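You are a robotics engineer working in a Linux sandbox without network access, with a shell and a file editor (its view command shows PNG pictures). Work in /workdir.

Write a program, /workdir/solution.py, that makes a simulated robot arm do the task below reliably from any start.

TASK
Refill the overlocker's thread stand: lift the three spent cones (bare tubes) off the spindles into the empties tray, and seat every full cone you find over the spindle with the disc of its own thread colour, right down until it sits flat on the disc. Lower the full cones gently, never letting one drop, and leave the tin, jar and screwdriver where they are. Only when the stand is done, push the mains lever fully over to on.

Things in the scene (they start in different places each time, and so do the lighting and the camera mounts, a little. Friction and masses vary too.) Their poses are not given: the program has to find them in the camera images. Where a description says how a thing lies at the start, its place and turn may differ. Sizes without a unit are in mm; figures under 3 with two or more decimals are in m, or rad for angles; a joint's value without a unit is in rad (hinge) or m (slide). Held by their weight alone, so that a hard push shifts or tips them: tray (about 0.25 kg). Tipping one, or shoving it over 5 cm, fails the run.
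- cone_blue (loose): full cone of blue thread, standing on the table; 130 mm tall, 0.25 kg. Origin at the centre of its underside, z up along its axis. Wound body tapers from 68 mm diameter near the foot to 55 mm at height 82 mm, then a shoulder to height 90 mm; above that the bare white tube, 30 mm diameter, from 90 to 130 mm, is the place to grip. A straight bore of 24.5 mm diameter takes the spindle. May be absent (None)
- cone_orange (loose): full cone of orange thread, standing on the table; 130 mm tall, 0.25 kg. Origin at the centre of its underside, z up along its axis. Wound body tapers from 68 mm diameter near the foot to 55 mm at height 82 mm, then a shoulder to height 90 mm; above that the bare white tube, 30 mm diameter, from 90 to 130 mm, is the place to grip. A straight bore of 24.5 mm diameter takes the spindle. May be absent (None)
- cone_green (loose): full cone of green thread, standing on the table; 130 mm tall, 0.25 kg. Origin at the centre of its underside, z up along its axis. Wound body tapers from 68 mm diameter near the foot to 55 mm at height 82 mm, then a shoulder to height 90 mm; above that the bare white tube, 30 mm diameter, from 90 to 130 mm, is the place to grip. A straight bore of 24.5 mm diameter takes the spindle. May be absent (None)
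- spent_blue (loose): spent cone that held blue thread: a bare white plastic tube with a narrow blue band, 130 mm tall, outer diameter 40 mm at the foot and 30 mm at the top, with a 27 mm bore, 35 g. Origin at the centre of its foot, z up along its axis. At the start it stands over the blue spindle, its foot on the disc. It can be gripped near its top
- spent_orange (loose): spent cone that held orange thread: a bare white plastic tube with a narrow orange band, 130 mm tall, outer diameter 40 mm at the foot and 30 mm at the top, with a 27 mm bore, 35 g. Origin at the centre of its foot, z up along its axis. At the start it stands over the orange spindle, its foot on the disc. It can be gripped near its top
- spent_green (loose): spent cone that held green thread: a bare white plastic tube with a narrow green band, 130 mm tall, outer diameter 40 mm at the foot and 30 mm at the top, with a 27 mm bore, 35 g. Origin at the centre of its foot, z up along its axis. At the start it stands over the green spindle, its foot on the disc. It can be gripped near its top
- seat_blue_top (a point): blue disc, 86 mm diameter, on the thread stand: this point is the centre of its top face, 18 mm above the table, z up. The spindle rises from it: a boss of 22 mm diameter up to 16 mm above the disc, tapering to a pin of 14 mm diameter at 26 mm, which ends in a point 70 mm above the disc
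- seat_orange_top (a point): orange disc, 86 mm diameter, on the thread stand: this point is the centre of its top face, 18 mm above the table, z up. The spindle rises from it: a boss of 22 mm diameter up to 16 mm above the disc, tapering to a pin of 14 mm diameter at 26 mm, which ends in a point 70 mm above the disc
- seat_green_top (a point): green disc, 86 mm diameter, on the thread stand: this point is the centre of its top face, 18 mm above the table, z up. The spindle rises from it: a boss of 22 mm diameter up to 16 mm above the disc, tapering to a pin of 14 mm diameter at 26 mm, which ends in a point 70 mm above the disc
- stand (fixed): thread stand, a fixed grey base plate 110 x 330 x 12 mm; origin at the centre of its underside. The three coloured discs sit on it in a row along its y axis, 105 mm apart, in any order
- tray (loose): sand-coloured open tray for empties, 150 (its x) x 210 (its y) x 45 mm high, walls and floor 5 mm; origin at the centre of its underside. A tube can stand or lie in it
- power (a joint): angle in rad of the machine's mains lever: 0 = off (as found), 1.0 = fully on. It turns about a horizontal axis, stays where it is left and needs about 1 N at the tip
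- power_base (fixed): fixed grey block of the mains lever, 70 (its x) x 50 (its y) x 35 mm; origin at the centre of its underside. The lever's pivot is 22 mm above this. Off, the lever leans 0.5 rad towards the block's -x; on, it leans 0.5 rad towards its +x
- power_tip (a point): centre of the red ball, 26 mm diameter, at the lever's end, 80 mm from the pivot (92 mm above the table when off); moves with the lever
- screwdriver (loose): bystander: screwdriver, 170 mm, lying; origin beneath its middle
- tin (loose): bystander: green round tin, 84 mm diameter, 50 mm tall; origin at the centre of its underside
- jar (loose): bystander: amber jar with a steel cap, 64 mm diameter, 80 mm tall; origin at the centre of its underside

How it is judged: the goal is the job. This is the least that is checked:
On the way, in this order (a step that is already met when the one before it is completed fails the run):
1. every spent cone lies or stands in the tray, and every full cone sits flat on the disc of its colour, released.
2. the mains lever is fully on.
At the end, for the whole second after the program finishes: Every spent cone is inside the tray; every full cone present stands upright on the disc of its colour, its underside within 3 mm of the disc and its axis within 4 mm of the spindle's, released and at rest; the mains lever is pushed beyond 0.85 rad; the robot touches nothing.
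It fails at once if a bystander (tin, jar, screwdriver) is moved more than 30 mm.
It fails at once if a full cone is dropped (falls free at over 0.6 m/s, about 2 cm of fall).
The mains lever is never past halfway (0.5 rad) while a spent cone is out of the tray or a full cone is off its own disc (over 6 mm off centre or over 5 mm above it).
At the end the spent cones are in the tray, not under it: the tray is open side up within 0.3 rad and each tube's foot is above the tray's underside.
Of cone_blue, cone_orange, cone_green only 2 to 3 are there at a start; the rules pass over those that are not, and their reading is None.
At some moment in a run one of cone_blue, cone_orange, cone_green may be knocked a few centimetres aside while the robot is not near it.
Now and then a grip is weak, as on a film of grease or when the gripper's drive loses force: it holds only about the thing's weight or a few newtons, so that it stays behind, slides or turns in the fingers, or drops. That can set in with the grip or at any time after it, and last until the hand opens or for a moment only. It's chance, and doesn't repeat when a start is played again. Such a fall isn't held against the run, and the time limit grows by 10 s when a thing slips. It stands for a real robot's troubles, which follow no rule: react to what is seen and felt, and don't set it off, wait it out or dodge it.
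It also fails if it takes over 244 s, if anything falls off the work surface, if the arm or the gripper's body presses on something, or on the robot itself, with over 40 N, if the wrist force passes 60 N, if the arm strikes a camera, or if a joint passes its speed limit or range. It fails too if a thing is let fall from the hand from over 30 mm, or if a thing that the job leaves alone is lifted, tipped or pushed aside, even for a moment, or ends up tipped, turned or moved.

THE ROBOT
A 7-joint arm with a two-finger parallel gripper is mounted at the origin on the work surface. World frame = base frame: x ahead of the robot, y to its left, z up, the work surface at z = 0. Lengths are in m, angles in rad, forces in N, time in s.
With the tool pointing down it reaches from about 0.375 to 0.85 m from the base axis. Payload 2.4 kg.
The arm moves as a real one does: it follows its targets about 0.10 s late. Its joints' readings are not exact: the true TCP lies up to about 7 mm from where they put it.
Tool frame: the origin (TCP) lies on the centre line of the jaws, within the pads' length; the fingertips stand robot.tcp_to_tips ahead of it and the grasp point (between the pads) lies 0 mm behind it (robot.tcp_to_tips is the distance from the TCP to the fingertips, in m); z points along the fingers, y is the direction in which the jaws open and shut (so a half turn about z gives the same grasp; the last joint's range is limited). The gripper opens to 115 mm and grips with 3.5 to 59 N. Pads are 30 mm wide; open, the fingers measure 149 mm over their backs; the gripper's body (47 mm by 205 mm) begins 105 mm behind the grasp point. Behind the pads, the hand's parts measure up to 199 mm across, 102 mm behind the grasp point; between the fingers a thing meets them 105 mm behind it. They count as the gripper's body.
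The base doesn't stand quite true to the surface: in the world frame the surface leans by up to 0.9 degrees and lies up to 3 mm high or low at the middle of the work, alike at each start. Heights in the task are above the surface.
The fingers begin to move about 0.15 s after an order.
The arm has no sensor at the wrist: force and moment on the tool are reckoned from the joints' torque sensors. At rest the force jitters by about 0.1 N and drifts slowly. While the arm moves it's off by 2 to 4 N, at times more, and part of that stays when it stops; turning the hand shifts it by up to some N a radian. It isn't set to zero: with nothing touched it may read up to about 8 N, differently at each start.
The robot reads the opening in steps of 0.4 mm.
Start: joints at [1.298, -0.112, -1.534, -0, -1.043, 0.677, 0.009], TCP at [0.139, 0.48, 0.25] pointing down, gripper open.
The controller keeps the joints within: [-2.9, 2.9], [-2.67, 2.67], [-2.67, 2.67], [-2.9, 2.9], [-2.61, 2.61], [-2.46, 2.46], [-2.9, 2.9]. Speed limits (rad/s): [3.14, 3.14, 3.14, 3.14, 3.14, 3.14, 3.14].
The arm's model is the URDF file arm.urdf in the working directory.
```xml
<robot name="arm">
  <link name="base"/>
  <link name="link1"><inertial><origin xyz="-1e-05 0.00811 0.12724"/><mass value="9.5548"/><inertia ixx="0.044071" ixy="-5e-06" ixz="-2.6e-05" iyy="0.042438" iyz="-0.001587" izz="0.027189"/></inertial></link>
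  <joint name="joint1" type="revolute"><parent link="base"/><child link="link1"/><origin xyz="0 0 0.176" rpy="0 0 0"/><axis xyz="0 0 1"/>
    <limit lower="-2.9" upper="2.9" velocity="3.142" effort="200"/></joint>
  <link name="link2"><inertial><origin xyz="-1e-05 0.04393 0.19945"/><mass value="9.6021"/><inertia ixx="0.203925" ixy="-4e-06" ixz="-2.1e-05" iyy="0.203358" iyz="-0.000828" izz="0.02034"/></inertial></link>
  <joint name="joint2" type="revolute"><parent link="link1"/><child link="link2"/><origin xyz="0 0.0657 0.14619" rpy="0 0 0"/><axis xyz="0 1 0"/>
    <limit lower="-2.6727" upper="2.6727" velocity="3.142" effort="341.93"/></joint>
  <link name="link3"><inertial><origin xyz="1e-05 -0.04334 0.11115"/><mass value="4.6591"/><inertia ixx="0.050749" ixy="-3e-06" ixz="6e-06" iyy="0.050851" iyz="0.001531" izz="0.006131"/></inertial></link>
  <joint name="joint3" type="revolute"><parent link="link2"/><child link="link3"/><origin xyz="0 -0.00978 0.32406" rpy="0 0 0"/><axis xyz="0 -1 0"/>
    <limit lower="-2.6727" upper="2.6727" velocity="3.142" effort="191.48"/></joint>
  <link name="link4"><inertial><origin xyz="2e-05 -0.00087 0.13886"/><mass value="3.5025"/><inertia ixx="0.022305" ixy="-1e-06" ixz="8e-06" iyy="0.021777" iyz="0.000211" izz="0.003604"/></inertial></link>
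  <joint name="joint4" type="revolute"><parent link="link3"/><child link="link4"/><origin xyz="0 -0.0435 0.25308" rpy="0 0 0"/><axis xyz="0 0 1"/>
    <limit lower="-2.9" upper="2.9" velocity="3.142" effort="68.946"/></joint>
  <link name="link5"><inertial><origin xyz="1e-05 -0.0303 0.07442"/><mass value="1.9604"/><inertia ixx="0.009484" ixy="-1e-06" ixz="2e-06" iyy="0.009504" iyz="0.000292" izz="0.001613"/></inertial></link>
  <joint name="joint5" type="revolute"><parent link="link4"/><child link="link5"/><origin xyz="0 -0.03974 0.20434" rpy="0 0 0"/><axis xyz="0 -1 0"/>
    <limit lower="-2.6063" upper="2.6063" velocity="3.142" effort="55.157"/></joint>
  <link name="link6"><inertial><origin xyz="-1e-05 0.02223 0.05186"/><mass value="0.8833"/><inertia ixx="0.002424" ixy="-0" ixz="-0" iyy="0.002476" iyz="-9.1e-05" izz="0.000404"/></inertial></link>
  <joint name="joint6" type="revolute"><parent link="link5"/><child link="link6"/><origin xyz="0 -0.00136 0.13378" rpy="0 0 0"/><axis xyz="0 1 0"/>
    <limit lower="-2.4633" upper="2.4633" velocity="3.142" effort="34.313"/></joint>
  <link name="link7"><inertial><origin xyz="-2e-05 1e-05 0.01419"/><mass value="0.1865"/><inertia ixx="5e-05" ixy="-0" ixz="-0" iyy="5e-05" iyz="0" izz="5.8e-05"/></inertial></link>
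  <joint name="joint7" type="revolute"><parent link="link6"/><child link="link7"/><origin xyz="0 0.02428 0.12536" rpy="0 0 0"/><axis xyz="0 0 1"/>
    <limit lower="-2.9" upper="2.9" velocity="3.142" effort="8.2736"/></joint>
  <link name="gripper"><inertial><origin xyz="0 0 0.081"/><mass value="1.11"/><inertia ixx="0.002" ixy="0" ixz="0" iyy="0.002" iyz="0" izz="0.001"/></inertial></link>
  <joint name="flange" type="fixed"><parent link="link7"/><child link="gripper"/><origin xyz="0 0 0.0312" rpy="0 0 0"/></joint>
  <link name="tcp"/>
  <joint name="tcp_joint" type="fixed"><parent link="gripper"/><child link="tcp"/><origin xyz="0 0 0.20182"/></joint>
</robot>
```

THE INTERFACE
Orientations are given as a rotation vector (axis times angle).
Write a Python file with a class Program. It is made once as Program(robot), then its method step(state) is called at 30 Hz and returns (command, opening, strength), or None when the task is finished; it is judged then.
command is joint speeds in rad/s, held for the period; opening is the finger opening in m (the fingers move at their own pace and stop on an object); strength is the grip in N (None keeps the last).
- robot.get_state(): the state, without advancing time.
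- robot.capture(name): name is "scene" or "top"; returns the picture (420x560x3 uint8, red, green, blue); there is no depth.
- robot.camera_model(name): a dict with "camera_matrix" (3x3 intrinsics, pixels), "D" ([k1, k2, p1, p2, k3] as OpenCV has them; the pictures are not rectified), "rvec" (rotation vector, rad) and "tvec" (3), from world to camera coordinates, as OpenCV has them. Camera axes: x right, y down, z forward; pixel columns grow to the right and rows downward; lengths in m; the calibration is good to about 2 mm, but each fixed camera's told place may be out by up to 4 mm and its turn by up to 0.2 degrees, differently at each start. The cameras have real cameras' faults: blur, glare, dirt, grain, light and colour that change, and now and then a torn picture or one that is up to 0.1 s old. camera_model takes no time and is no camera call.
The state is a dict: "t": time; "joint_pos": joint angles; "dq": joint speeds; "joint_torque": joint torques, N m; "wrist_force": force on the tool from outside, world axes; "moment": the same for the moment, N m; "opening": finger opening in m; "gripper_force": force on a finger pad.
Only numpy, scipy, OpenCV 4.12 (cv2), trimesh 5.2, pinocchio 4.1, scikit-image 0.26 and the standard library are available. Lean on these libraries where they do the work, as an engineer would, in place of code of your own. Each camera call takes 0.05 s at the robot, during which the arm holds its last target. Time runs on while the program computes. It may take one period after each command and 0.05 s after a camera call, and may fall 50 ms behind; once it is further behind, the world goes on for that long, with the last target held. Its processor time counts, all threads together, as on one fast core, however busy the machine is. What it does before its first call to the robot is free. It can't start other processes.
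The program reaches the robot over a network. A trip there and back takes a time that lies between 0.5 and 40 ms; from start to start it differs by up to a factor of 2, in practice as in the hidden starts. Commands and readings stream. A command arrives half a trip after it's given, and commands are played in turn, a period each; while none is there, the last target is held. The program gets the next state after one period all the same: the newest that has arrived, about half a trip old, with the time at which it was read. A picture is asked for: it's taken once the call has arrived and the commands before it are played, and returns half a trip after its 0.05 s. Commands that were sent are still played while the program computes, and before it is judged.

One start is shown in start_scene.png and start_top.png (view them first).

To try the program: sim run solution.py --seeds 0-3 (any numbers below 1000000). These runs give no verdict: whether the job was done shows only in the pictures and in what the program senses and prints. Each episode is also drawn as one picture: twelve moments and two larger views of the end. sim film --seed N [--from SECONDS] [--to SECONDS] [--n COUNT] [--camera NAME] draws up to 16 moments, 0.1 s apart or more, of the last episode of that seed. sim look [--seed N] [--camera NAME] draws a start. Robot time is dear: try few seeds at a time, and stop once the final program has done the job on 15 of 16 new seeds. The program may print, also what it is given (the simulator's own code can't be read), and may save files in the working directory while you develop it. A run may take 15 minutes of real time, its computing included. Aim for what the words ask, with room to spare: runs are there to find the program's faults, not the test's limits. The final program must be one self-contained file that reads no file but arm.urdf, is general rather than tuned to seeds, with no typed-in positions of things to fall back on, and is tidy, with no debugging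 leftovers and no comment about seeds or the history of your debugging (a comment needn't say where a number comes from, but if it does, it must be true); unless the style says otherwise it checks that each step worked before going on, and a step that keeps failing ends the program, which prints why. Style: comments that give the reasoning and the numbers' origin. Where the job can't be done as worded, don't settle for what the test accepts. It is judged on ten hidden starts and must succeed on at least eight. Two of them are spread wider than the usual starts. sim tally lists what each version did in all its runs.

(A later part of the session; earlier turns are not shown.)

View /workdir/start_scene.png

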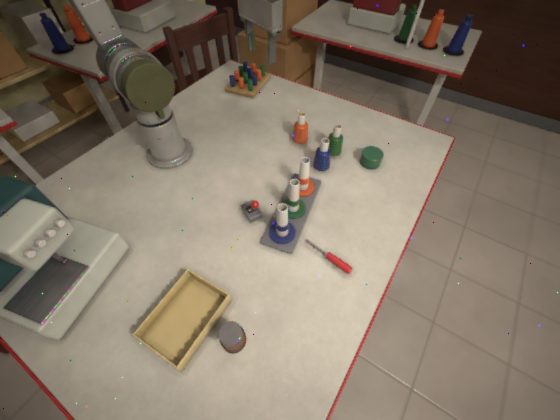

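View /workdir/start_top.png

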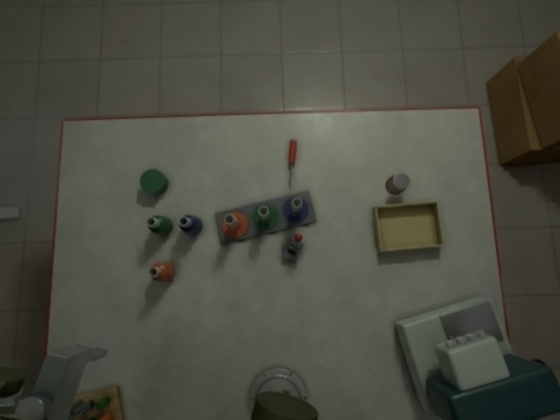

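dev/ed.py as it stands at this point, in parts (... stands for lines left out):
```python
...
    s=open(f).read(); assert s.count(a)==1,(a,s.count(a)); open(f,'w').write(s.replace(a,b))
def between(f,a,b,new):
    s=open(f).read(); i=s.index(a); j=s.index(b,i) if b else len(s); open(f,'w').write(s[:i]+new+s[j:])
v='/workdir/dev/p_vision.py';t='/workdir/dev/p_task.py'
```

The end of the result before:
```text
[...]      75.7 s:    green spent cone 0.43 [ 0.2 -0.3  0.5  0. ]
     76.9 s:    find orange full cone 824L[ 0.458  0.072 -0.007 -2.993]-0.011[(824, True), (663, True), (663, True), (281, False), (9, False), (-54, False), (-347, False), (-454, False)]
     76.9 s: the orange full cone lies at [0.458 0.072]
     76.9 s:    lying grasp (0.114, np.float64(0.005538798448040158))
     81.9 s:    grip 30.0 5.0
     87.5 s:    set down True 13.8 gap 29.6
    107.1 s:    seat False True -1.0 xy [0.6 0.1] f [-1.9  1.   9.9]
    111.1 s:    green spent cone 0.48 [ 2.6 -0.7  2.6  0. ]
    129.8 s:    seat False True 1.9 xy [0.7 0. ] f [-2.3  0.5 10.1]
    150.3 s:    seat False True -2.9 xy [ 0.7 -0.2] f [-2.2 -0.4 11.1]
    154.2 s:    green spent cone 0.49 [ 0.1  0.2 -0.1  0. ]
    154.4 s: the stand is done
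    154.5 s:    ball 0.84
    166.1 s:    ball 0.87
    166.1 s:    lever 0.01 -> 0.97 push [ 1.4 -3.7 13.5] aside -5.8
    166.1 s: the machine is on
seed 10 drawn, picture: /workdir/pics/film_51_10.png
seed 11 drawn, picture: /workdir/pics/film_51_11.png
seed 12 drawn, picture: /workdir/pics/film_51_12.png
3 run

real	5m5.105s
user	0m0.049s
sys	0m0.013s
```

```bash
cd /workdir/dev; python3 - <<'E'
from ed import *
sub(t,'''    def lower(self, z''','''    def swing(self, goal, speed):
        """Go to a pose on an arc about the base; a straight line could pass too close to it."""
        polar = [(np.hypot(x, y), np.arctan2(y, x), z, yaw) for x, y, z, yaw in (self.pose, goal)]
        radius, bearing, z, yaw = np.linspace(*polar, 40).T
        yield from self.follow(np.c_[radius * np.cos(bearing), radius * np.sin(bearing), z, yaw], speed)

    def lower(self, z''')
sub(t,"arm.follow([arm.home], speed=0.6)","arm.swing(arm.home, speed=0.6)")
sub(t,"arm.move(xy, TRAVEL, yaw, speed=0.5)","arm.swing(np.r_[xy, TRAVEL, yaw], speed=0.55)")
sub(t,'''        best = hits[0]
''','''        # Reaching low beside a thing that in fact stands would strike it, so lying has to win clearly.
        best = max(hits, key=lambda hit: hit.score * (1 if hit.fallen else 1.4))
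''')
sub(t,"            hits = best_first(hits + tracker.find(before.xy, [self.seat(c) for c in COLOURS], self.grounded))","            hits += tracker.find(before.xy, [self.seat(c) for c in COLOURS], self.grounded)")
sub(t,"for h in hits[:1])","for h in best_first(hits)[:1])")
sub(t,'''        if not self.has_stayed(item, before):
            raise Setback("it has moved")
''','''        if item not in self.doubted and not self.has_stayed(item, before):
            self.doubted.add(item)  # the look that follows settles it, even if it was only a shadow
            raise Setback("it seems to have moved")
''')
sub(t,"        self.backdrops = []  ","        self.doubted = set()                         # cones that seemed to move as the hand came over\n        self.backdrops = []  ")
sub(t,"        start = self.lever_angle(self.views)\n","        start = self.lever_angle(self.views or (yield from self.park_and_look()))\n")
sub(t,"arm.lower(height - 0.012, CREEP, zero))","arm.lower(height - DOUBT, CREEP, zero))")
sub(t,'''# The arm lags 0.1 s and yields about 1 mm to 12 N (measured on the table), so
# speed sets the force of a touch: under 20 N at CREEP, some 40 N at WARY.
''','''# The arm lags 0.1 s and yields only 1 mm to about 12 N (measured on the table), so speed sets
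# the force of a touch. CREEP is for where one is expected, WARY for where one is possible.
''')
sub(t,"FOUND = 90","FOUND = 90      # the fewest votes that count as a find; a lying tube in plain view gets 350 or more")
sub(t,"# A lateral push eases by 1 N for each 0.3 mm (measured on a spindle). With","# Sideways the hand yields 1 mm to about 3 N (measured on a spindle). With")
sub(t,"if angle < 0.90:  # at its stop, the cameras read 0.95 to 0.98 in trials","if angle < 0.92:  # at its stop, the cameras read it a few hundredths short of 1")
sub(t,"        push = (yield from arm.wait(0.25)) - zero\n        yield from arm.open(0.05)","        yield from arm.wait(0.25)\n        yield from arm.open(LOOSE)")
sub(t," push {push.round(1)} aside"," aside")
E
cat > fin.py <<'E'
import re
s=open('/workdir/dev/p_vision.py').read()+open('/workdir/dev/p_task.py').read()
s=s.replace('    def debug(self, text):\n        pass\n\n','')
s=re.sub(r'^ *self\.debug\(.*\n','',s,flags=re.M)
open('/workdir/solution.py','w').write(s)
E
python3 fin.py; cd ..; awk 'length>120{print FILENAME": "FNR}' solution.py; sed -n '/^class Tracker/,$p' solution.py | head -330; OMP_NUM_THREADS=1 python3 dev/t4.py | head -22
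```

```bash
cd /workdir; sed -n '/^TRAVEL/,$p' solution.py; python3 - <<'E'
import numpy as np, solution as S
a=S.Arm()
for z in (.015,.11,.2,.32):
    out=[]
    for r in (.30,.34,.375,.6,.85,.88,.92):
        a.q=S.START.copy(); p0=a.home; g=np.array([r,0,z,-np.pi])
        for u in np.r_[np.linspace(0,1,60),np.ones(10)]: a.q=a.ik(p0+u*(g-p0))
        out.append('%.2f:%.1f q3 %.2f'%(r,np.linalg.norm(a.fk(a.q).translation-g[:3])*1e3,a.q[2]))
    print(z,out)
E
```

```text
solution.py: 757
solution.py: 1347
class Tracker:
    """Finds an Item that may have fallen, in any posture.

    A white tube hardly differs from the table on average, so this doesn't fit
    colours. Each pixel votes instead, for or against showing the Item's thread
    colour or its white, by its hue and by whether it has changed. Votes add up,
    so that standing, lying and leaning can be compared.
    """

    def __init__(self, item, views, bare, others, ground):
        """`bare` is each view's drawing of the fixtures; `ground` is the Relief without the Item."""
        self.item, self.views, self.ground = item, views, ground
        self.votes = [self.poll(view, drawn, others) for view, drawn in zip(views, bare)]

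    def poll(self, view, drawn, others):
        seen, first, drawn = (cv2.GaussianBlur(f, (3, 3), 0.6) for f in (view.features, view.backdrop, drawn))
        # Against the first picture and against the drawn fixtures: a shadow that has gone is no change.
        change = np.minimum(np.linalg.norm(seen - first, axis=2), np.linalg.norm(seen - drawn, axis=2))
        changed = np.clip((change - 0.012) / 0.025, 0, 1)  # from a twenty-fifth to an eighth of the table's brightness
        # Much of a tube can be just as bright as the table, but never far from a flank that isn't.
        near = swell(cv2.blur(changed, (3, 3)), 4)

        def off(picture, paint, strength=0.75):  # glare and blur leave colours weaker than the paint's
            return np.linalg.norm(picture[..., 1:] - strength * features(PAINT[paint])[1:], axis=2)

        def hue(picture):
            rivals = [off(picture, paint) for paint in (*COLOURS, "white") if paint != self.item.colour]
            margin = np.min([*rivals, off(picture, "wall", 1)], axis=0) - off(picture, self.item.colour)
            return np.clip(margin / 0.05, -1, 1)

        match = hue(seen)
        weight = 3 if self.item.kind is TUBE else 1  # a tube's band is small, but only it tells tubes apart
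        coloured = weight * np.where(match > 0, changed * match * (hue(drawn) <= 0), 0.5 * match)  # discs don't vote
        neutral = np.clip((0.09 - off(seen, "white")) / 0.04, -1, 1)
        lit = np.clip(1 + 10 * (seen - first)[..., 0], 0.2, 1)  # what has darkened may be only a shadow
        white = np.where(neutral > 0, neutral * (0.6 * changed * lit + 0.4 * near) - (1 - near), neutral)
        return (np.dstack([white, coloured]) * ~view.outline(others)).astype(np.float32)

    def stencil(self, view, thing, window):
        """The pixels' shares of white and of colour."""
        shape = [("white" if paint == "bore" else paint, points) for paint, points in thing.shape]
        return view.render(replace(thing, shape=shape), window)[0]

    def rate(self, thing):
        coloured = white = 0.0
        for view, votes in zip(self.views, self.votes):
            window = view.window(thing, 2)
            share = (self.stencil(view, thing, window) * votes[window]).sum((0, 1))
            white, coloured = white + share[0], coloured + share[1]
        # A long shadow passes for a lying tube but for the band. A standing tube's band may be hidden.
        trust = np.clip(0.25 + coloured / 100, 0.25, 1) if white > 0 and thing.fallen else 1
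        return replace(thing, score=float(coloured + trust * white))

    def peaks(self, guess, reach):
        top = self.views[0]
        return top.slide(guess, reach, 2, lambda inner, outer: cv2.matchTemplate(
            self.votes[0][outer], self.stencil(top, guess, inner), cv2.TM_CCORR))

    def fit(self, thing):
        """Adjust place and turn, and height and lean too if there is anything to lean on."""
        axis = [thing.on_axis(station) for station in np.linspace(0, TALL, 20)]
        propped = thing.fallen and self.ground.padded[self.ground.cells(axis)].max() > 2 * FLOOR
        lean = self.item.lean(thing) if propped else 0.0

        def posed(change):  # in steps of 4 mm and 0.1 rad
            x, y, yaw, z, rise = np.r_[change, 0, 0, 0][:5]
            position = thing.pose[:3] + 0.004 * np.array([x, y, z])
            if thing.fallen:
                return self.item.lying(position, thing.pose[3] + 0.1 * yaw, lean + 0.1 * rise)
            return self.item.standing(position)

        def cost(change):  # 4 votes keep it from floating a step
            return 4 * np.square(change[3:4]).sum() - self.rate(posed(change)).score

        n = 5 if propped else 3 if thing.fallen else 2
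        start = np.vstack([np.zeros(n), 1.5 * np.eye(n)])
        options = dict(initial_simplex=start, xatol=.15, fatol=np.inf, maxfev=150)
        return self.rate(posed(minimize(cost, start[0], method="Nelder-Mead", options=options).x))

    def find(self, last, seats, grounded):
        """Poses, best first: upright near where it was last or over a spindle, or fallen anywhere."""
        def likeliest(hits, keep):
            hits = [self.rate(grounded(hit)) for hit in hits if in_workspace(hit.xy)]
            distinct = []
            for hit in best_first(hits):
                if all(np.linalg.norm(hit.on_axis(TALL) - seen.on_axis(TALL)) > .035 for seen in distinct):
                    distinct.append(hit)
            return distinct[:keep]

        upright = self.peaks(self.item.standing((*last, 0)), 0.15)
        (middle,), reach = tiling(1, 1)
        flat = [hit for yaw in turns(24) for hit in self.peaks(self.item.lying((*middle, 0), yaw), reach)]
        fallen = [self.item.lying(hit.pose[:3], hit.pose[3], lean) for hit in flat for lean in (0, -.5, .5)]
        fits = [self.fit(hit) for hit in likeliest(upright, 2) + likeliest(fallen, 4)]
        return best_first(fits + [self.rate(self.item.standing(seat)) for seat in seats])


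# ---------------------------------------------------------------------------
# Free space
# ---------------------------------------------------------------------------

class Relief:
    """The height of whatever stands on the table, on a grid."""
    CELL = 0.003
    CORNER = np.array([0.05, -0.85])
    SIZE = (334, 567)  # 1.0 m by 1.7 m

    def __init__(self, things, level):
        self.level = level
        self.height = np.zeros(self.SIZE, np.float32)
        parts = [points for thing in things for _, points in thing.parts()]
        for points in sorted(parts, key=lambda points: points[:, 2].max()):
            hull = cv2.convexHull(np.column_stack(self.cells(points)[::-1]).astype(np.int32))
            cv2.fillConvexPoly(self.height, hull, max(points[:, 2].max() - level, 0.001))
        self.xy = self.CORNER + self.CELL * np.moveaxis(np.indices(self.SIZE), 0, -1)
        radius = np.linalg.norm(self.xy, axis=2)
        self.out_of_reach = np.maximum(0, np.maximum(REACH[0] - radius, radius - REACH[1]))
        self.room = self.CELL * distance_transform_edt(self.height == 0)
        self.padded = swell(self.height, 2)  # by 6 mm, for what the cameras may be out

    def cells(self, points):
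        index = np.round((np.asarray(points)[..., :2] - self.CORNER) / self.CELL).astype(int)
        return tuple(np.clip(index, 0, np.subtract(self.SIZE, 1)).T)

    def route(self, start, goal, radius, shunned):
        """A smooth way for a carried thing, and the height of the tallest thing under it at each point.

        The way keeps to bare table where it can, with up to 45 mm to spare.
        """
        under = swell(self.height, round((radius + 0.014) / self.CELL))
        crowding = np.clip(1 - (self.room - radius) / 0.045, 0, 1)
        cost = 1 + 3 * crowding ** 2 + 5 * (under > 0) + 100 * under + 300 * self.out_of_reach
        for thing in shunned:  # what falls may roll, so these get a wide berth
            cost += 4 * np.clip(1 - np.linalg.norm(self.xy - thing.xy, axis=2) / 0.2, 0, 1)
        cells, _ = route_through_array(cost, self.cells(start), self.cells(goal), geometric=True)
        way = np.vstack([start, self.xy[tuple(np.transpose(cells))], goal])
        way = gaussian_filter1d(np.pad(way, ((20, 20), (0, 0)), "edge"), 5, axis=0, mode="nearest")
        return way, maximum_filter1d(under[self.cells(way)], 3)

    def free_spot(self, near, room):
        cost = np.linalg.norm(self.xy - near, axis=2) + 20 * (np.maximum(0, room - self.room) + self.out_of_reach)
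        return self.xy[np.unravel_index(cost.argmin(), self.SIZE)]

    def lowest_tcp(self, xy, yaw, gap, tips):
        """How low the TCP can go with the hand open by `gap`.

        Fingers are 30 mm wide and (149 - 115) / 2 = 17 mm thick; the body, 47 by 205 mm, is 102 mm up.
        """
        across = gap / 2 + np.linspace(0, .017, 4)
        fingers = box(np.linspace(-.015, .015, 6), np.r_[across, -across], (-tips,))
        body = box(np.linspace(-.024, .024, 7), np.linspace(-.103, .103, 25), (.102,))
        hand = np.vstack([fingers, body]) @ turn(yaw).T + np.r_[xy, 0]
        return self.level + (self.padded[self.cells(hand)] - hand[:, 2]).max()


# ---------------------------------------------------------------------------
# The arm. Motions are generators that yield one command per period.
# ---------------------------------------------------------------------------

PERIOD = 1 / 30
START = np.array([1.298, -0.112, -1.534, 0.0, -1.043, 0.677, 0.009])
JOINT_SPEED = 2.3  # of the 3.14 rad/s allowed
TURN_SPEED = 1.8   # of the hand about its axis
# The arm lags 0.1 s and yields only 1 mm to about 12 N (measured on the table), so speed sets
# the force of a touch. CREEP is for where one is expected, WARY for where one is possible.
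CREEP, WARY = 0.015, 0.033
# Sideways the hand yields 1 mm to about 3 N (measured on a spindle). With
# this gain, in m/s per N, giving way is slow enough for the lag not to make it ring.
GIVE = 0.0012
NOISE = 2.5  # what the force reading wanders by in slow motion


class Setback(Exception):
    """A step went wrong; look again and retry."""


class Failed(Exception):
    """The job can't go on."""


def jaw(yaw):
    """The direction in which the fingers open."""
    return np.array([np.sin(yaw), -np.cos(yaw), 0.0])


def neutral_yaw(xy):
    """The hand's yaw that has the last joint in the middle of its range."""
    return np.arctan2(xy[1], xy[0]) - np.pi


def handy_yaw(xy, yaw, period=np.pi):
    """Of the yaws that give the same grasp, the one nearest to neutral."""
    neutral = neutral_yaw(xy)
    return neutral + (yaw - neutral + period / 2) % period - period / 2


def quarter_turn(xy, yaw):
    return yaw - np.copysign(np.pi / 2, yaw - neutral_yaw(xy))


def give_way(push):
    """The sideways velocity with which to yield to a push."""
    size = np.linalg.norm(push[:2])
    return push[:2] / max(size, NOISE) * min(GIVE * max(size - NOISE, 0), CREEP)


class Arm:
    """Moves the hand, always pointing down, by its pose (x, y, z, yaw)."""

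    def __init__(self):
        self.model = pin.buildModelFromUrdf("arm.urdf")
        self.data = self.model.createData()
        self.frame = self.model.getFrameId("tcp")
        self.q = START.copy()  # the joints' target: the sum of all commands
        hand = self.fk(START)
        self.home = np.r_[hand.translation, handy_yaw(hand.translation, pin.rpy.matrixToRpy(hand.rotation)[2])]
        self.pose = self.home.copy()
        self.opening, self.strength = 0.06, 10.0
        self.holding = False
        self.state = None

    def fk(self, q):
        pin.framesForwardKinematics(self.model, self.data, q)
        return self.data.oMf[self.frame].copy()

    def ik(self, pose):
        """Damped least squares. The spare freedom keeps the arm near its start posture, elbow up."""
        rotation = pin.rpy.rpyToMatrix(np.pi, 0.0, float(pose[3]))
        q = self.q
        for _ in range(4):
            hand = self.fk(q)
            error = np.r_[pose[:3] - hand.translation, pin.log3(rotation @ hand.rotation.T)]
            J = pin.computeFrameJacobian(self.model, self.data, q, self.frame, pin.LOCAL_WORLD_ALIGNED)
            inverse = J.T @ np.linalg.inv(J @ J.T + 1e-4 * np.eye(6))
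            q = q + inverse @ error + 0.03 * (np.eye(7) - inverse @ J) @ ((START - q) * [0, 1, 1, 1, 1, 1, 0])
        return np.clip(q, self.model.lowerPositionLimit + 0.1, self.model.upperPositionLimit - 0.1)

    @property
    def tcp(self):
        return self.fk(np.array(self.state["joint_pos"])).translation

    @property
    def force(self):
        return np.array(self.state["wrist_force"])

    @property
    def gap(self):
        return self.state["opening"]

    def tick(self, pose=None):
        speed = np.zeros(7)
        if pose is not None:
            self.pose = np.array(pose, float)
            speed = (self.ik(self.pose) - self.q) / PERIOD
            speed /= max(1.0, np.abs(speed).max() / JOINT_SPEED)
        self.q = self.q + speed * PERIOD
        yield speed, self.opening, self.strength
        if self.holding and self.gap < 0.02:  # nothing that is carried is under 30 mm thick
            self.holding = False
            raise Setback("it slipped out of the fingers")

    def wait(self, seconds):
        """Stay put. Returns the force at rest, which serves as zero for the next touch."""
        forces = []
        for _ in range(round(seconds / PERIOD)):
            yield from self.tick()
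            forces.append(self.force)
        return np.mean(forces[-4:], axis=0)

    def follow(self, way, speed):
        """Run through poses with a smooth start and stop."""
        way = np.vstack([self.pose, way])
        steps = np.diff(way, axis=0)
        times = np.r_[0, np.cumsum(np.maximum(np.linalg.norm(steps[:, :3], axis=1) / speed,
                                              np.abs(steps[:, 3]) / TURN_SPEED) + 1e-9)]
        if times[-1] < 1e-3:
            return
        ramp = 0.3 + 0.6 * speed  # keeps the acceleration under 2 m/s^2
        pace = np.convolve(np.ones(int(times[-1] / PERIOD) + 1), np.hanning(round(ramp / PERIOD))[1:-1])
        for time in times[-1] * np.cumsum(pace) / pace.sum():
            yield from self.tick([np.interp(time, times, column) for column in way.T])
        for _ in range(30):  # catch up, should the joints' speed cap have held the arm back
            if np.abs(self.ik(self.pose) - self.q).max() < 1e-3:
                break
            yield from self.tick(self.pose)

    def move(self, xy=None, z=None, yaw=None, speed=0.3):
        goal = self.pose.copy()
        for index, value in ((slice(0, 2), xy), (2, z), (3, yaw)):
            if value is not None:
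                goal[index] = value
        yield from self.follow([goal], speed)

    def swing(self, goal, speed):
        """Go to a pose on an arc about the base; a straight line could pass too close to it."""
        polar = [(np.hypot(x, y), np.arctan2(y, x), z, yaw) for x, y, z, yaw in (self.pose, goal)]
        radius, bearing, z, yaw = np.linspace(*polar, 40).T
        yield from self.follow(np.c_[radius * np.cos(bearing), radius * np.sin(bearing), z, yaw], speed)

    def lower(self, z, speed, zero, press=5.0, give=False):
        """Go down to z, or until something pushes back with `press`; says whether it did."""
        last = round(0.2 / PERIOD)  # keep feeling while the arm catches up with its target
        while last:
            push = self.force - zero
            if push[2] > press:
                yield from self.tick(np.r_[self.pose[:2], max(self.pose[2], self.tcp[2]), self.pose[3]])
                return True
            drift = give_way(push) if give else np.zeros(2)
            last -= self.pose[2] <= z
            yield from self.tick(np.r_[self.pose[:2] + PERIOD * drift, max(z, self.pose[2] - PERIOD * speed), self.pose[3]])
        return False

    def open(self, width, speed=0.06):
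        """Let go, slowly enough not to flick what was held."""
        self.holding = False
        self.opening = self.gap
        while self.opening < width:
            self.opening = min(width, self.opening + speed * PERIOD)
            yield from self.tick()
        self.opening = width
        yield from self.fingers_at_rest()

    def close(self, strength, speed=0.06):
        """Close gently: the order runs just ahead of the fingers until they are stopped."""
        self.strength, self.opening = strength, min(self.opening, self.gap)
        while self.opening > max(0.0, self.gap - 0.018):
            self.opening = max(0.0, self.opening - speed * PERIOD)
            yield from self.tick()
        self.opening = 0.0
        yield from self.fingers_at_rest()
0.13 orange 22 [0.34, -0.03]
0.16 blue 29 [0.16, -0.57]
0.2 blue 21 [0.45, 0.62]
0.2 orange 16 [0.24, -0.19]
0.23 blue 14 [0.74, 0.55]
0.23 blue 18 [0.4, 0.62]
0.25 blue 27 [0.46, -0.39]
0.27 blue 20 [0.28, 0.61]
0.27 orange 6 [0.25, -0.43]
0.52 blue 2 [0.6, 0.19]
0.54 orange 0 [0.52, 0.29]
0.56 jar 30 [0.71, -0.41]
0.57 tin 3 [0.69, 0.4]
0.58 jar 25 [0.68, -0.43]
0.59 tin 29 [0.71, 0.43]
0.6 tray 3
0.61 blue 9 [0.5, 0.35]
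0.61 blue 22 [0.41, 0.32]
0.61 green 0 [0.58, 0.2]
0.61 tray 20
0.61 tray 31
0.62 blue 3 [0.49, 0.38]
```

```text
TRAVEL = 0.20     # TCP height of the empty hand: its tips clear a seated cone (148 mm) by 40 mm
GRIP = 0.111      # TCP above the foot: the tips stay 10 mm above a full cone's shoulder
WIDE = 0.062      # opening around a 30 mm tube: allows for 16 mm of error
LOOSE = 0.050     # opening that frees a tube whose place is known
AROUND = 0.058    # opening around a lying tube, up to 40 mm thick
DOUBT = 0.016     # how far a height may be out before it has been felt: arm 7, table 9 mm
SLIDE = 0.030     # how far a thing can slide down in the fingers before it is lost
SIDE = 0.030      # tubes stand this far from the tray's long axis, to leave room for a lying one
ATTEMPTS = 5      # for each thing
# Likeness in trial pictures: at least 0.52 for a full cone, at most 0.27 for the best look-alike.
PRESENT = 0.40
UPRIGHT = 0.60  # likeness that settles that something which slipped still stands
FOUND = 90      # the fewest votes that count as a find; a lying tube in plain view gets 350 or more


class Program:
    def __init__(self, robot):
        cv2.setNumThreads(1)
        self.robot = robot
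        self.tips = robot.tcp_to_tips
        self.arm = Arm()
        self.shifts = {"top": np.zeros(3), "scene": np.zeros(3)}  # from each camera's world to the arm's
        self.order = None                            # the discs' colours along the stand
        self.stand = self.tray = self.lever = None
        self.bystanders = []
        self.items = {}                              # where each Item is believed to be
        self.lost = set()                            # Items that aren't where they were put
        self.placed = set()                          # Items that were felt to come to rest in their places
        self.doubted = set()                         # cones that seemed to move as the hand came over
        self.backdrops = []                          # each camera's view without the Items
        self.views = None                            # the last look, until the hand touches something
        self.job = self.run()

    def step(self, state):
        self.arm.state = state
        return next(self.job, None)

    def say(self, text):
        print(f"{self.robot.get_state()['t']:5.1f} s: {text}")

    # -- the plan -------------------------------------------------------------

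    def run(self):
        try:
            self.survey()
            yield from self.persist("the stand's height", self.feel_height)
            tries = Counter()
            yield from self.work_through([TUBE], tries, confirm=False)
            yield from self.persist("the middle spindle", lambda: self.feel_spindle(self.order[1]))
            yield from self.work_through([TUBE, CONE], tries, confirm=True)
            self.say("the stand is done")
            yield from self.persist("the mains lever", self.switch_on)
            self.say("the machine is on")
        except Failed as reason:
            self.say(f"giving up: {reason}")
            yield from self.arm.move(z=max(self.arm.pose[2], TRAVEL))

    def persist(self, name, action):
        for _ in range(ATTEMPTS):
            try:
                return (yield from action())
            except Setback as reason:
                self.say(f"{name}: {reason}")
        raise Failed(f"{name} went wrong {ATTEMPTS} times")

    def work_through(self, kinds, tries, confirm):
        """Deal with things until all of these kinds are in place, as a fresh look confirms if asked."""
        while True:
            if confirm and self.views is None:
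                yield from self.take_stock()
            pending = [item for item in self.items if item.kind in kinds and not self.in_place(item)]
            if not pending:
                return
            item = min(pending, key=lambda item: self.priority(item, tries))
            tries[item] += 1
            if tries[item] > ATTEMPTS:
                raise Failed(f"the {item} is still not in place after {ATTEMPTS} attempts")
            try:
                yield from self.deal_with(item)
            except Setback as reason:
                self.say(f"{item}: {reason}")
                self.placed.discard(item)
                self.lost.add(item)
                yield from self.take_stock()

    def priority(self, item, tries):
        """Tubes before cones. What has fallen comes first, while there is most room, unless it is hemmed in;
        then what stands nearest to its goal, which clears the way for the rest."""
        thing = self.items[item]
        hemmed_in = thing.fallen and self.lying_grasp(item) is None
        goal = self.tray.xy if item.kind is TUBE else self.stand.xy
        return item.kind is CONE, hemmed_in, tries[item] > 2, not thing.fallen, np.linalg.norm(thing.xy - goal)

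    def deal_with(self, item):
        lying = self.items[item].fallen
        if item.kind is TUBE:
            return self.lay_in_tray(item) if lying else self.stand_in_tray(item)
        if lying:
            return self.set_upright(item)
        return self.confirm_seated(item) if self.on_seat(item) else self.fit_cone(item)

    # -- what is where --------------------------------------------------------

    @property
    def level(self):
        return self.stand.pose[2]

    def seat(self, colour):
        return self.stand.place((0, SEATS[self.order.index(colour)], DISC))

    def on_seat(self, item):
        # Within the bore's radius of the spindle, a standing cone must be over it.
        thing = self.items[item]
        return not thing.fallen and np.linalg.norm(thing.xy - self.seat(item.colour)[:2]) < 0.012

    def in_place(self, item):
        if item.kind is CONE:
            return item in self.placed and self.on_seat(item)
        inside = np.abs(self.tray.local(self.items[item].points())[:, :2]).max(0)
        return bool((inside < (0.075 + 0.004, 0.105 + 0.004)).all())  # the outer walls, and the fit's error

    def grounded(self, thing):
        """The thing at the height of what it would rest on."""
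        foot, z = thing.on_axis(0.02)[:2], self.level
        if self.stand.distance(foot) < 0:
            z = self.level + DISC
        elif self.tray.distance(foot) < 0:
            z = self.tray.pose[2] + FLOOR
        return thing.moved((0, 0, z - thing.pose[2], 0))

    def fixtures(self):
        return [self.stand, self.tray, self.lever, *self.bystanders]

    def items_but(self, *excluded):
        return [thing for item, thing in self.items.items() if item not in excluded]

    def relief(self, *excluded):
        return Relief(self.fixtures() + self.items_but(*excluded), self.level)

    def shift_world(self, change):
        """Move everything the cameras tell by what touch has shown them to be out."""
        for shift in self.shifts.values():
            shift += change
        for thing in self.fixtures() + self.items_but():
            thing.pose = thing.pose + np.r_[change, 0]

    # -- looking --------------------------------------------------------------

    def look(self, cameras=("top", "scene")):
        pictures = [[self.robot.capture(name) for name in cameras] for _ in range(3)]
        return [View(self.robot.camera_model(name), shots, self.shifts[name])
                for name, shots in zip(cameras, zip(*pictures))]

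    def park_and_look(self):
        """Look from the start pose, where the arm hides nothing from either camera."""
        arm = self.arm
        yield from arm.move(z=max(arm.pose[2], TRAVEL))
        yield from arm.swing(arm.home, speed=0.6)
        yield from arm.wait(0.2)
        return self.look()

    def survey(self):
        """Find everything, the large and distinct things first."""
        views = self.look()

        def clearest(name, hits):
            if not hits or hits[0].score < PRESENT:
                raise Failed(f"can't find the {name}")
            return hits[0]

        shapes = {order: stand_shape(order, with_tubes=True) for order in itertools.permutations(COLOURS)}
        rough = clearest("stand", search_table(views[:1], shapes.values(), turns(12, np.pi), (1, 1), tries=1))
        # The cameras' errors are independent: split their difference at the stand.
        poses = [refine([view], rough).pose for view in views]
        pose = np.mean(poses, axis=0)
        for name, view, own in zip(self.shifts, views, poses):
            self.shifts[name] = (pose - own)[:3]
            view.centre += self.shifts[name]
        self.order = max(shapes, key=lambda order: rate(views, Thing(shapes[order], pose)).score)
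        self.stand = Thing(stand_shape(self.order, with_tubes=False), pose)
        self.items = {Item(TUBE, c): Item(TUBE, c).standing(self.seat(c)) for c in self.order}

        known = [Thing(shapes[self.order], pose)]
        self.tray = clearest("tray", search_table(views, [tray_shape()], turns(8, np.pi), (1, 2), known, 1))
        known.append(self.tray)
        self.lever = clearest("lever", search_table(views, [lever_shape(0)], turns(14), (2, 4), known))
        known.append(self.lever)
        self.bystanders = search_table(views, [screwdriver_shape()], turns(16), (1, 1), known, 1)
        small = {"tin": tin_shape(), "jar": jar_shape(), **{c: cone_shape(c) for c in COLOURS}}
        found = sort_out(views, small, known + self.bystanders)
        self.bystanders += [found[name] for name in ("tin", "jar") if name in found]
        cones = [c for c in COLOURS if c in found and found[c].score > PRESENT]
        if len(cones) < 2:
            raise Failed(f"there are at least two full cones, but only {len(cones)} can be seen")
        self.items.update({Item(CONE, c): found[c] for c in cones})
        self.say(f"discs: {', '.join(self.order)}; full cones: {', '.join(cones)}")

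        self.views = views
        self.backdrops = [np.where(view.outline(self.items_but()), self.draw_fixtures(view), view.features)
                          for view in views]

    def draw_fixtures(self, view):
        picture = np.zeros_like(view.features)
        for thing in self.fixtures():
            window = view.window(thing, 2)
            picture[window] += view.against(picture).drawn(thing, window)
        return picture

    def take_stock(self):
        """Check that each Item is where it should be, and find those that aren't."""
        for _ in range(3):
            self.views = yield from self.park_and_look()
            self.update(self.views)
            if not self.lost:
                return
            yield from self.arm.wait(1.0)  # it may still be rolling
        raise Failed("can't find the " + " or the ".join(map(str, self.lost)))

    def update(self, plain):
        nudged = refine(plain, self.tray, self.items_but(*self.lost))
        if np.linalg.norm(nudged.xy - self.tray.xy) > 0.008:  # more than the fit wanders
            before, self.tray = self.tray, nudged
            self.backdrops = [np.where(view.outline([before, nudged]), self.draw_fixtures(view), backdrop)
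                              for view, backdrop in zip(plain, self.backdrops)]
        views = [view.against(backdrop) for view, backdrop in zip(plain, self.backdrops)]
        for item in sorted(self.items, key=lambda item: item in self.lost):
            if not self.items[item].fallen:
                if self.follow_upright(item, views):
                    self.lost.discard(item)
                else:
                    self.lost.add(item)
        fallen = [item for item, thing in self.items.items() if thing.fallen and item not in self.lost]
        for item in sorted(self.lost, key=lambda item: (item.kind is TUBE, item.colour)) + fallen:
            self.track(item, views)

    def follow_upright(self, item, views):
        """Fit an upright Item anew; says whether it looks about as clear as it did."""
        thing, others = self.items[item], self.items_but(item, *self.lost)
        seen = refine(views, self.grounded(thing), others)
        if item in self.lost or (item.kind is CONE and not self.on_seat(item)):  # slipped, or perhaps knocked
            seen = best_first([seen, *search(views, [self.grounded(thing)], 0.10, others + self.bystanders, 1)])[0]
        if seen.score < max(0.8 * thing.score, UPRIGHT if item in self.lost else PRESENT):
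            return False
        self.items[item] = seen
        return True

    def track(self, item, views):
        """Find an Item that has fallen or may have."""
        others, before = self.items_but(item, *self.lost), self.items[item]
        bare = [self.draw_fixtures(view) for view in views]
        tracker = Tracker(item, views, bare, others, self.relief(item, *self.lost))
        hits = [tracker.fit(self.grounded(before))]
        if item in self.lost or hits[0].score < 0.8 * before.score:
            hits += tracker.find(before.xy, [self.seat(c) for c in COLOURS], self.grounded)
        # Reaching low beside a thing that in fact stands would strike it, so lying has to win clearly.
        best = max(hits, key=lambda hit: hit.score * (1 if hit.fallen else 1.4))
        if best.score < FOUND:
            if item in self.placed:  # hidden by glare or dirt, then: had it fallen, it would show elsewhere
                self.lost.discard(item)
            else:
                self.lost.add(item)
            return
        if not best.fallen:  # votes place an upright thing only roughly
            best = best_first([refine(views, best, others), *search(views, [best], 0.06, others)])[0]
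        self.items[item] = best
        if not self.in_place(item):
            self.placed.discard(item)
        if item in self.lost:
            self.lost.remove(item)
            self.say(f"the {item} {'lies' if best.fallen else 'stands'} at {best.xy.round(3)}")

    def has_stayed(self, item, before):
        """Whether an Item looks as it did. With the hand over it, only the scene camera can tell."""
        now, = self.look(["scene"])
        window, mask = before.patch(self.items[item], self.items_but(item))
        return mask.sum() < 100 or correlation(before.features[window][mask], now.features[window][mask]) > 0.7

    # -- feeling --------------------------------------------------------------

    def hover(self, xy, yaw, opening):
        arm = self.arm
        self.views = None
        if arm.pose[2] < TRAVEL:
            yield from arm.move(z=TRAVEL)
        arm.opening = opening
        yield from arm.swing(np.r_[xy, TRAVEL, yaw], speed=0.55)

    def feel_top(self, xy, height):
        """Touch the top of a cone with the closed fingers; returns its height."""
        arm = self.arm
        yield from self.hover(xy, neutral_yaw(xy), 0.0)
        yield from arm.move(z=height + self.tips + DOUBT)
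        zero = yield from arm.wait(0.3)
        if not (yield from arm.lower(height + self.tips - DOUBT, CREEP, zero)):
            raise Setback("the fingers felt nothing")
        felt = arm.tcp[2] - self.tips
        yield from arm.move(z=arm.pose[2] + 0.012)
        return felt

    def feel_height(self):
        seat = self.seat(self.order[1])
< truncated lines 302-340 >
...ey are near its top."""
        arm = self.arm
        yield from arm.move(z=max(height, top + self.tips + 0.008))
        zero = yield from arm.wait(0.2)
        if (yield from arm.lower(height, WARY, zero, press=6)) and arm.tcp[2] > height + 0.010:
            raise Setback("a finger landed on something")
        return zero

    def grip(self, strength, thickest=0.045):
        """Close on a tube; says whether there is one, at least 25 mm and at most `thickest` across."""
        arm = self.arm
        for _ in range(3):
            yield from arm.close(strength)
            if not 0.025 < arm.gap < thickest:
                yield from arm.open(max(LOOSE, arm.gap + 0.015), speed=0.1)
                return False
            if arm.state["gripper_force"] > strength / 2:
                return True
            self.say(f"the pads press with only {arm.state['gripper_force']:.1f} N; gripping again")
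            yield from arm.open(arm.gap + 0.012)
        raise Setback("the grip stays weak")

    def take_hold(self, strength):
        if not (yield from self.grip(strength)):
            raise Setback("the fingers found no tube")

    def carry(self, item, goal, yaw, hang, radius, clearance):
        """Take what hangs `hang` below the TCP to `goal`, as low as the things on the way allow.

        It stays low until the last obstacle must be climbed, and moves at 0.2 m/s,
        so that if it slips it falls a short way, onto bare table, and tends to stay upright.
        """
        arm = self.arm
        way, under = self.relief(item).route(arm.pose[:2], goal, radius, self.bystanders)
        yaws = np.linspace(arm.pose[3], yaw, len(way))
        climb = max(np.flatnonzero(under == 0), default=0) if under[-1] > under[0] else 0
        arm.holding, height = True, arm.pose[2]
        try:
            for leg in (slice(0, climb + 1), slice(climb, None)):
                if len(way[leg]) > 1:
                    height = max(height, self.level + under[leg].max() + clearance + hang)
                    yield from arm.move(z=height, speed=0.2)
                    yield from arm.follow(np.c_[way[leg], np.full(len(way[leg]), height), yaws[leg]], speed=0.2)
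        finally:
            self.items[item] = item.standing(np.r_[arm.pose[:2], self.level])  # where to look, should it be lost

    def set_down(self, height, early, strength=None):
        """Lower what is held until it rests, which is expected at `height` but may be `early`, and let go."""
        arm = self.arm
        yield from arm.move(z=min(arm.pose[2], height + early), speed=0.2)
        zero = yield from arm.wait(0.25)
        touched = yield from arm.lower(height + 0.008, WARY, zero)
        touched = touched or (yield from arm.lower(height - DOUBT, CREEP, zero))
        yield from arm.open(arm.gap + 0.018)
        return touched

    # -- spent cones ----------------------------------------------------------

    def tray_side(self):
        """The half of the tray, as the sign of its x, that is nearer the middle of the arm's reach."""
        return min((-1, 1), key=lambda s: abs(np.linalg.norm(self.tray.place((s * SIDE, 0, 0))[:2]) - np.mean(REACH)))

    def stand_in_tray(self, item):
        arm, tube = self.arm, self.items[item]
        # The ends of one side fill first, the far one before the near, so that no tube is carried
        # over another. 62 mm apart, tubes leave 18 mm to the end walls and 22 mm to each other.
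        side = self.tray_side()
        far = np.sign(self.tray.local(self.stand.pose[:3])[1]) * -0.062
        spots = [self.tray.place((s * SIDE, y, FLOOR)) for s in (side, -side) for y in (far, -far, 0)]
        spot = max(spots, key=lambda p: min(0.035, *(other.distance(p) for other in self.items_but(item))))

        height, relief = tube.pose[2] + GRIP, self.relief(item)
        wanted = handy_yaw(tube.xy, self.tray.pose[3] + np.pi / 2)
        yaw = min(wanted + turns(8, np.pi), key=lambda y: (
            max(relief.lowest_tcp(tube.xy, y, WIDE, self.tips), height), abs(y - wanted)))
        yield from self.hover(tube.xy, handy_yaw(tube.xy, yaw), WIDE)
        yield from self.reach_down(height, tube.pose[2] + TALL)
        yield from self.take_hold(12.0)  # ample for 0.35 N, and it slips before a jam could strain the wrist
        yield from self.carry(item, spot[:2], handy_yaw(spot, self.tray.pose[3] + np.pi / 2), GRIP, TUBE.radius, 0.025)
        if (yield from self.set_down(spot[2] + GRIP, SLIDE)):
            self.placed.add(item)
        self.items[item] = item.standing(spot)
        yield from arm.move(z=TRAVEL)

    def lying_grasp(self, item):
        """The first good station (distance from the foot) with room for the hand, and how high the hand must stay."""
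        thing, relief = self.items[item], self.relief(item)
        bystanders = Relief(self.bystanders, self.level)
        grasps = []
        for station in (.065, .08, .095, .11, .05, .035, .02) if item.kind is TUBE else (.114,):
            point = thing.on_axis(station)
            hand = point[:2], thing.pose[3], AROUND, self.tips
            short = max(relief.lowest_tcp(*hand) + 0.004 - point[2], 0)
            # The tips must get down to the axis, and nowhere near a bystander.
            if short < self.tips + 0.002 and bystanders.lowest_tcp(*hand) < self.level + self.tips + 0.001:
                grasps.append((station, short))
        return min(grasps, key=lambda grasp: round(grasp[1] / 0.006), default=None)

    def grip_fallen(self, item, strength):
        """Grip a fallen Item across its tube; returns the point of its axis that is held.

        The cameras see its coloured part well, but may take a shadow for the white end.
        Touch tells: the wrong way round, the fingers find the thick foot or nothing.
        """
        for _ in range(2):
            grasp, thing = self.lying_grasp(item), self.items[item]
            if grasp is None:
                raise Setback("it lies too close to something for the fingers to get around it")
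            station, short = grasp
            point = thing.on_axis(station)
            yield from self.hover(point[:2], handy_yaw(point, thing.pose[3]), AROUND)
            yield from self.reach_down(point[2] + short, point[2] + 0.030)
            thickness = 0.040 - 0.010 * (station - 0.015) / TALL  # at the pads' edge nearer the foot
            if (yield from self.grip(strength, thickness + 0.003)):
                return point
            mirrored = np.r_[2 * thing.on_axis(item.kind.mark)[:2] - thing.xy, thing.pose[2]]
            self.items[item] = item.lying(mirrored, thing.pose[3] + np.pi)
        raise Setback("the fingers found no tube")

    def lay_in_tray(self, item):
        """Pick up a tube that has fallen over and lay it along the tray."""
        point = yield from self.grip_fallen(item, 10.0)  # light, so that a leaning tube swivels level when put down
        arm, tube = self.arm, self.items[item]
        hang = arm.pose[2] - tube.pose[2]
        level_hang = arm.pose[2] - point[2] + TUBE.radius
        held, twist = tube.local(point) * (1, 1, 0), arm.pose[3] - tube.pose[3]
        relief = self.relief(item)
        beside = swell(relief.height, round(0.024 / Relief.CELL))

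        def placing(x, y, yaw):
            laid = item.lying(self.tray.place((x, y, FLOOR)), self.tray.pose[3] + yaw)
            axis = [laid.on_axis(station) for station in np.linspace(0.02, TALL - 0.02, 10)]
            rests = self.level + beside[relief.cells(axis)].max() + level_hang
            hand = relief.lowest_tcp(laid.place(held)[:2], laid.pose[3], arm.gap + 0.018, self.tips)
            return round(max(rests, hand), 2), abs(x + self.tray_side() * .018) + abs(y), laid

        options = itertools.product(np.linspace(-.036, .036, 13), (0, -.018, .018), (np.pi / 2, -np.pi / 2))
        lowest, _, laid = min((placing(*option) for option in options), key=lambda p: p[:2])
        tcp = laid.place(held)
        yaw = handy_yaw(tcp, laid.pose[3] + twist)
        if np.cos(yaw - twist - laid.pose[3]) < 0:  # end for end, which the last joint can reach
            laid = laid.moved((0, 0, 0, np.pi))
            tcp = laid.place(held)
        yield from self.carry(item, tcp[:2], yaw, hang, abs(held[0]) + TALL / 2, 0.025)
        yield from self.set_down(laid.pose[2] + level_hang, hang - level_hang + 0.045)
        self.items[item] = laid
        yield from arm.move(z=TRAVEL)
        self.lost.add(item)  # it may roll
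        yield from self.take_stock()

    # -- full cones -----------------------------------------------------------

    def fit_cone(self, item):
        arm, cone, seat = self.arm, self.items[item], self.seat(item.colour)
        before, height = self.views[1], cone.pose[2] + GRIP
        yaw = self.crosswise_yaw(self.relief(item), cone.xy, height, WIDE, neutral_yaw(cone.xy) - np.pi / 4)
        yield from self.hover(cone.xy, quarter_turn(cone.xy, yaw), WIDE)
        yield from arm.wait(0.15)
        if item not in self.doubted and not self.has_stayed(item, before):
            self.doubted.add(item)  # the look that follows settles it, even if it was only a shadow
            raise Setback("it seems to have moved")
        # Jaws centre a thing only across their pads. Closing them twice, a quarter turn
        # apart, puts the cone on the hand's axis whatever the cameras' error.
        yield from self.reach_down(height, cone.pose[2] + TALL)
        yield from self.take_hold(22.0)
        yield from arm.open(LOOSE + 0.004)
        yield from arm.move(yaw=yaw)
        yield from self.take_hold(22.0)  # ample for 2.5 N, and it slips before a jam could strain the wrist
        hang = arm.pose[2] - cone.pose[2]
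        yield from self.carry(item, seat[:2], yaw, hang, CONE.radius, SLIDE + 0.008)

        # The bore leaves 5 mm around the pin and 1.25 mm around the boss, whose taper guides the
        # cone while the hand gives way. The cone may hang low, so the whole way down is felt.
        seated = seat[2] + hang
        yield from arm.move(z=seated + SPINDLE + SLIDE, speed=0.2)
        zero = yield from arm.wait(0.25)
        stopped = yield from arm.lower(seated + 0.008, WARY, zero, press=8, give=True)
        if stopped and arm.tcp[2] > seated + SLIDE + 0.010:
            self.say(f"{item}: it missed the spindle; setting it down to grip it afresh")
            yield from self.put_on_table(item, hang)
            yield from self.feel_spindle(item.colour)
            return
        if stopped:  # caught on the boss, or down early: a lighter grip lets it align or slide
            arm.strength = 6.0
            yield from arm.wait(0.3)
        touched = yield from arm.lower(seated - 0.012, CREEP, zero, press=16 if stopped else 7, give=True)
        above = arm.tcp[2] - seated
        yield from arm.open(LOOSE)
        self.items[item] = item.standing(seat)
        if touched and not stopped and above < 0.005:
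            self.placed.add(item)
        yield from arm.move(z=TRAVEL)

    def confirm_seated(self, item):
        """Feel whether a cone that wasn't felt going home is right down."""
        seat = self.seat(item.colour)
        above = (yield from self.feel_top(seat[:2], seat[2] + TALL + 0.008)) - seat[2] - TALL
        if above > 0.005:  # the table's lean accounts for 2 mm, the arm for about as much
            raise Setback(f"it stands {above * 1000:.0f} mm high")
        self.placed.add(item)

    def put_on_table(self, item, hang):
        arm = self.arm
        spot = self.relief(item).free_spot(arm.pose[:2], 0.08)
        yield from self.carry(item, spot, arm.pose[3], hang, CONE.radius + 0.02, SLIDE + 0.008)
        yield from self.set_down(self.level + hang, SLIDE + 0.008)
        yield from arm.move(z=TRAVEL)

    def set_upright(self, item):
        """Stand a fallen cone up again.

        Held lightly by the end of its tube, it swivels between the pads and hangs
        upright. Its foot meanwhile drags only over the place where it lay.
        """
        point = yield from self.grip_fallen(item, 5.0)  # friction is about 1, so this holds four times its weight
        arm, cone = self.arm, self.items[item]
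        hang = np.linalg.norm(point - cone.on_axis(0))
        arm.holding = True
        yield from arm.follow([arm.pose + (0, 0, 0.03, 0), np.r_[cone.xy, cone.pose[2] + hang + 0.02, arm.pose[3]]], 0.08)
        yield from arm.wait(0.4)  # for the swing to die down
        yield from self.put_on_table(item, hang)

    # -- the lever ------------------------------------------------------------

    def lever_angle(self, views):
        """From how far the ball is from its place when off; the block's turn is less well seen than that."""
        guesses = [Thing([("red", ball(.013, (0, 0, 0)))], np.r_[self.lever.place(lever_tip(a)), 0])
                   for a in np.linspace(0, 1, 5)]
        hits = search(views, guesses, 0.015, self.items_but())
        if not hits or hits[0].score < 0.25:
            raise Failed("can't find the lever's ball")
        chord = np.linalg.norm(hits[0].pose[:3] - self.lever.place(lever_tip(0)))
        return 2 * np.arcsin(min(chord / (2 * .080), 1))

    def switch_on(self):
        """Pinch the ball from the sides, where the cones are not in the way, and push it along its arc."""
        arm = self.arm
        start = self.lever_angle(self.views or (yield from self.park_and_look()))
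        tip = self.lever.place(lever_tip(start))
        yaw = handy_yaw(tip, self.lever.pose[3])
        yield from self.hover(tip[:2], yaw, 0.054)
        zero = yield from self.reach_down(tip[2], tip[2] + 0.013)
        yield from arm.close(6.0)  # enough for the 1 N it takes; at the stop the ball slides in the pads
        aside = 0.0
        for angle in np.arange(start, 1.1, 0.4 * PERIOD):  # 0.1 rad past the stop allows for 8 mm of error
            aside += PERIOD * give_way(((arm.force - zero) @ jaw(yaw)) * jaw(yaw)) @ jaw(yaw)[:2]
            yield from arm.tick(np.r_[self.lever.place(lever_tip(angle)) + aside * jaw(yaw), yaw])
        yield from arm.wait(0.25)
        yield from arm.open(LOOSE)
        self.views = yield from self.park_and_look()
        angle = self.lever_angle(self.views)
        if angle < 0.92:  # at its stop, the cameras read it a few hundredths short of 1
            raise Setback(f"it stands at {angle:.2f} rad")
0.015 ['0.30:0.0 q3 -2.35', '0.34:0.0 q3 -2.26', '0.38:0.0 q3 -2.17', '0.60:0.0 q3 -1.56', '0.85:0.0 q3 -0.60', '0.88:0.1 q3 -0.42', '0.92:8.0 q3 -0.13']
0.11 ['0.30:0.0 q3 -2.20', '0.34:0.0 q3 -2.13', '0.38:0.0 q3 -2.05', '0.60:0.0 q3 -1.47', '0.85:0.0 q3 -0.52', '0.88:0.1 q3 -0.33', '0.92:28.1 q3 0.35']
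0.2 ['0.30:0.0 q3 -2.03', '0.34:0.0 q3 -1.96', '0.38:0.0 q3 -1.90', '0.60:0.0 q3 -1.36', '0.85:0.1 q3 -0.39', '0.88:0.2 q3 -0.13', '0.92:50.1 q3 0.40']
0.32 ['0.30:0.0 q3 -1.76', '0.34:0.0 q3 -1.70', '0.38:0.0 q3 -1.64', '0.60:0.0 q3 -1.14', '0.85:9.8 q3 -0.18', '0.88:56.1 q3 0.41', '0.92:79.7 q3 -0.27']
```

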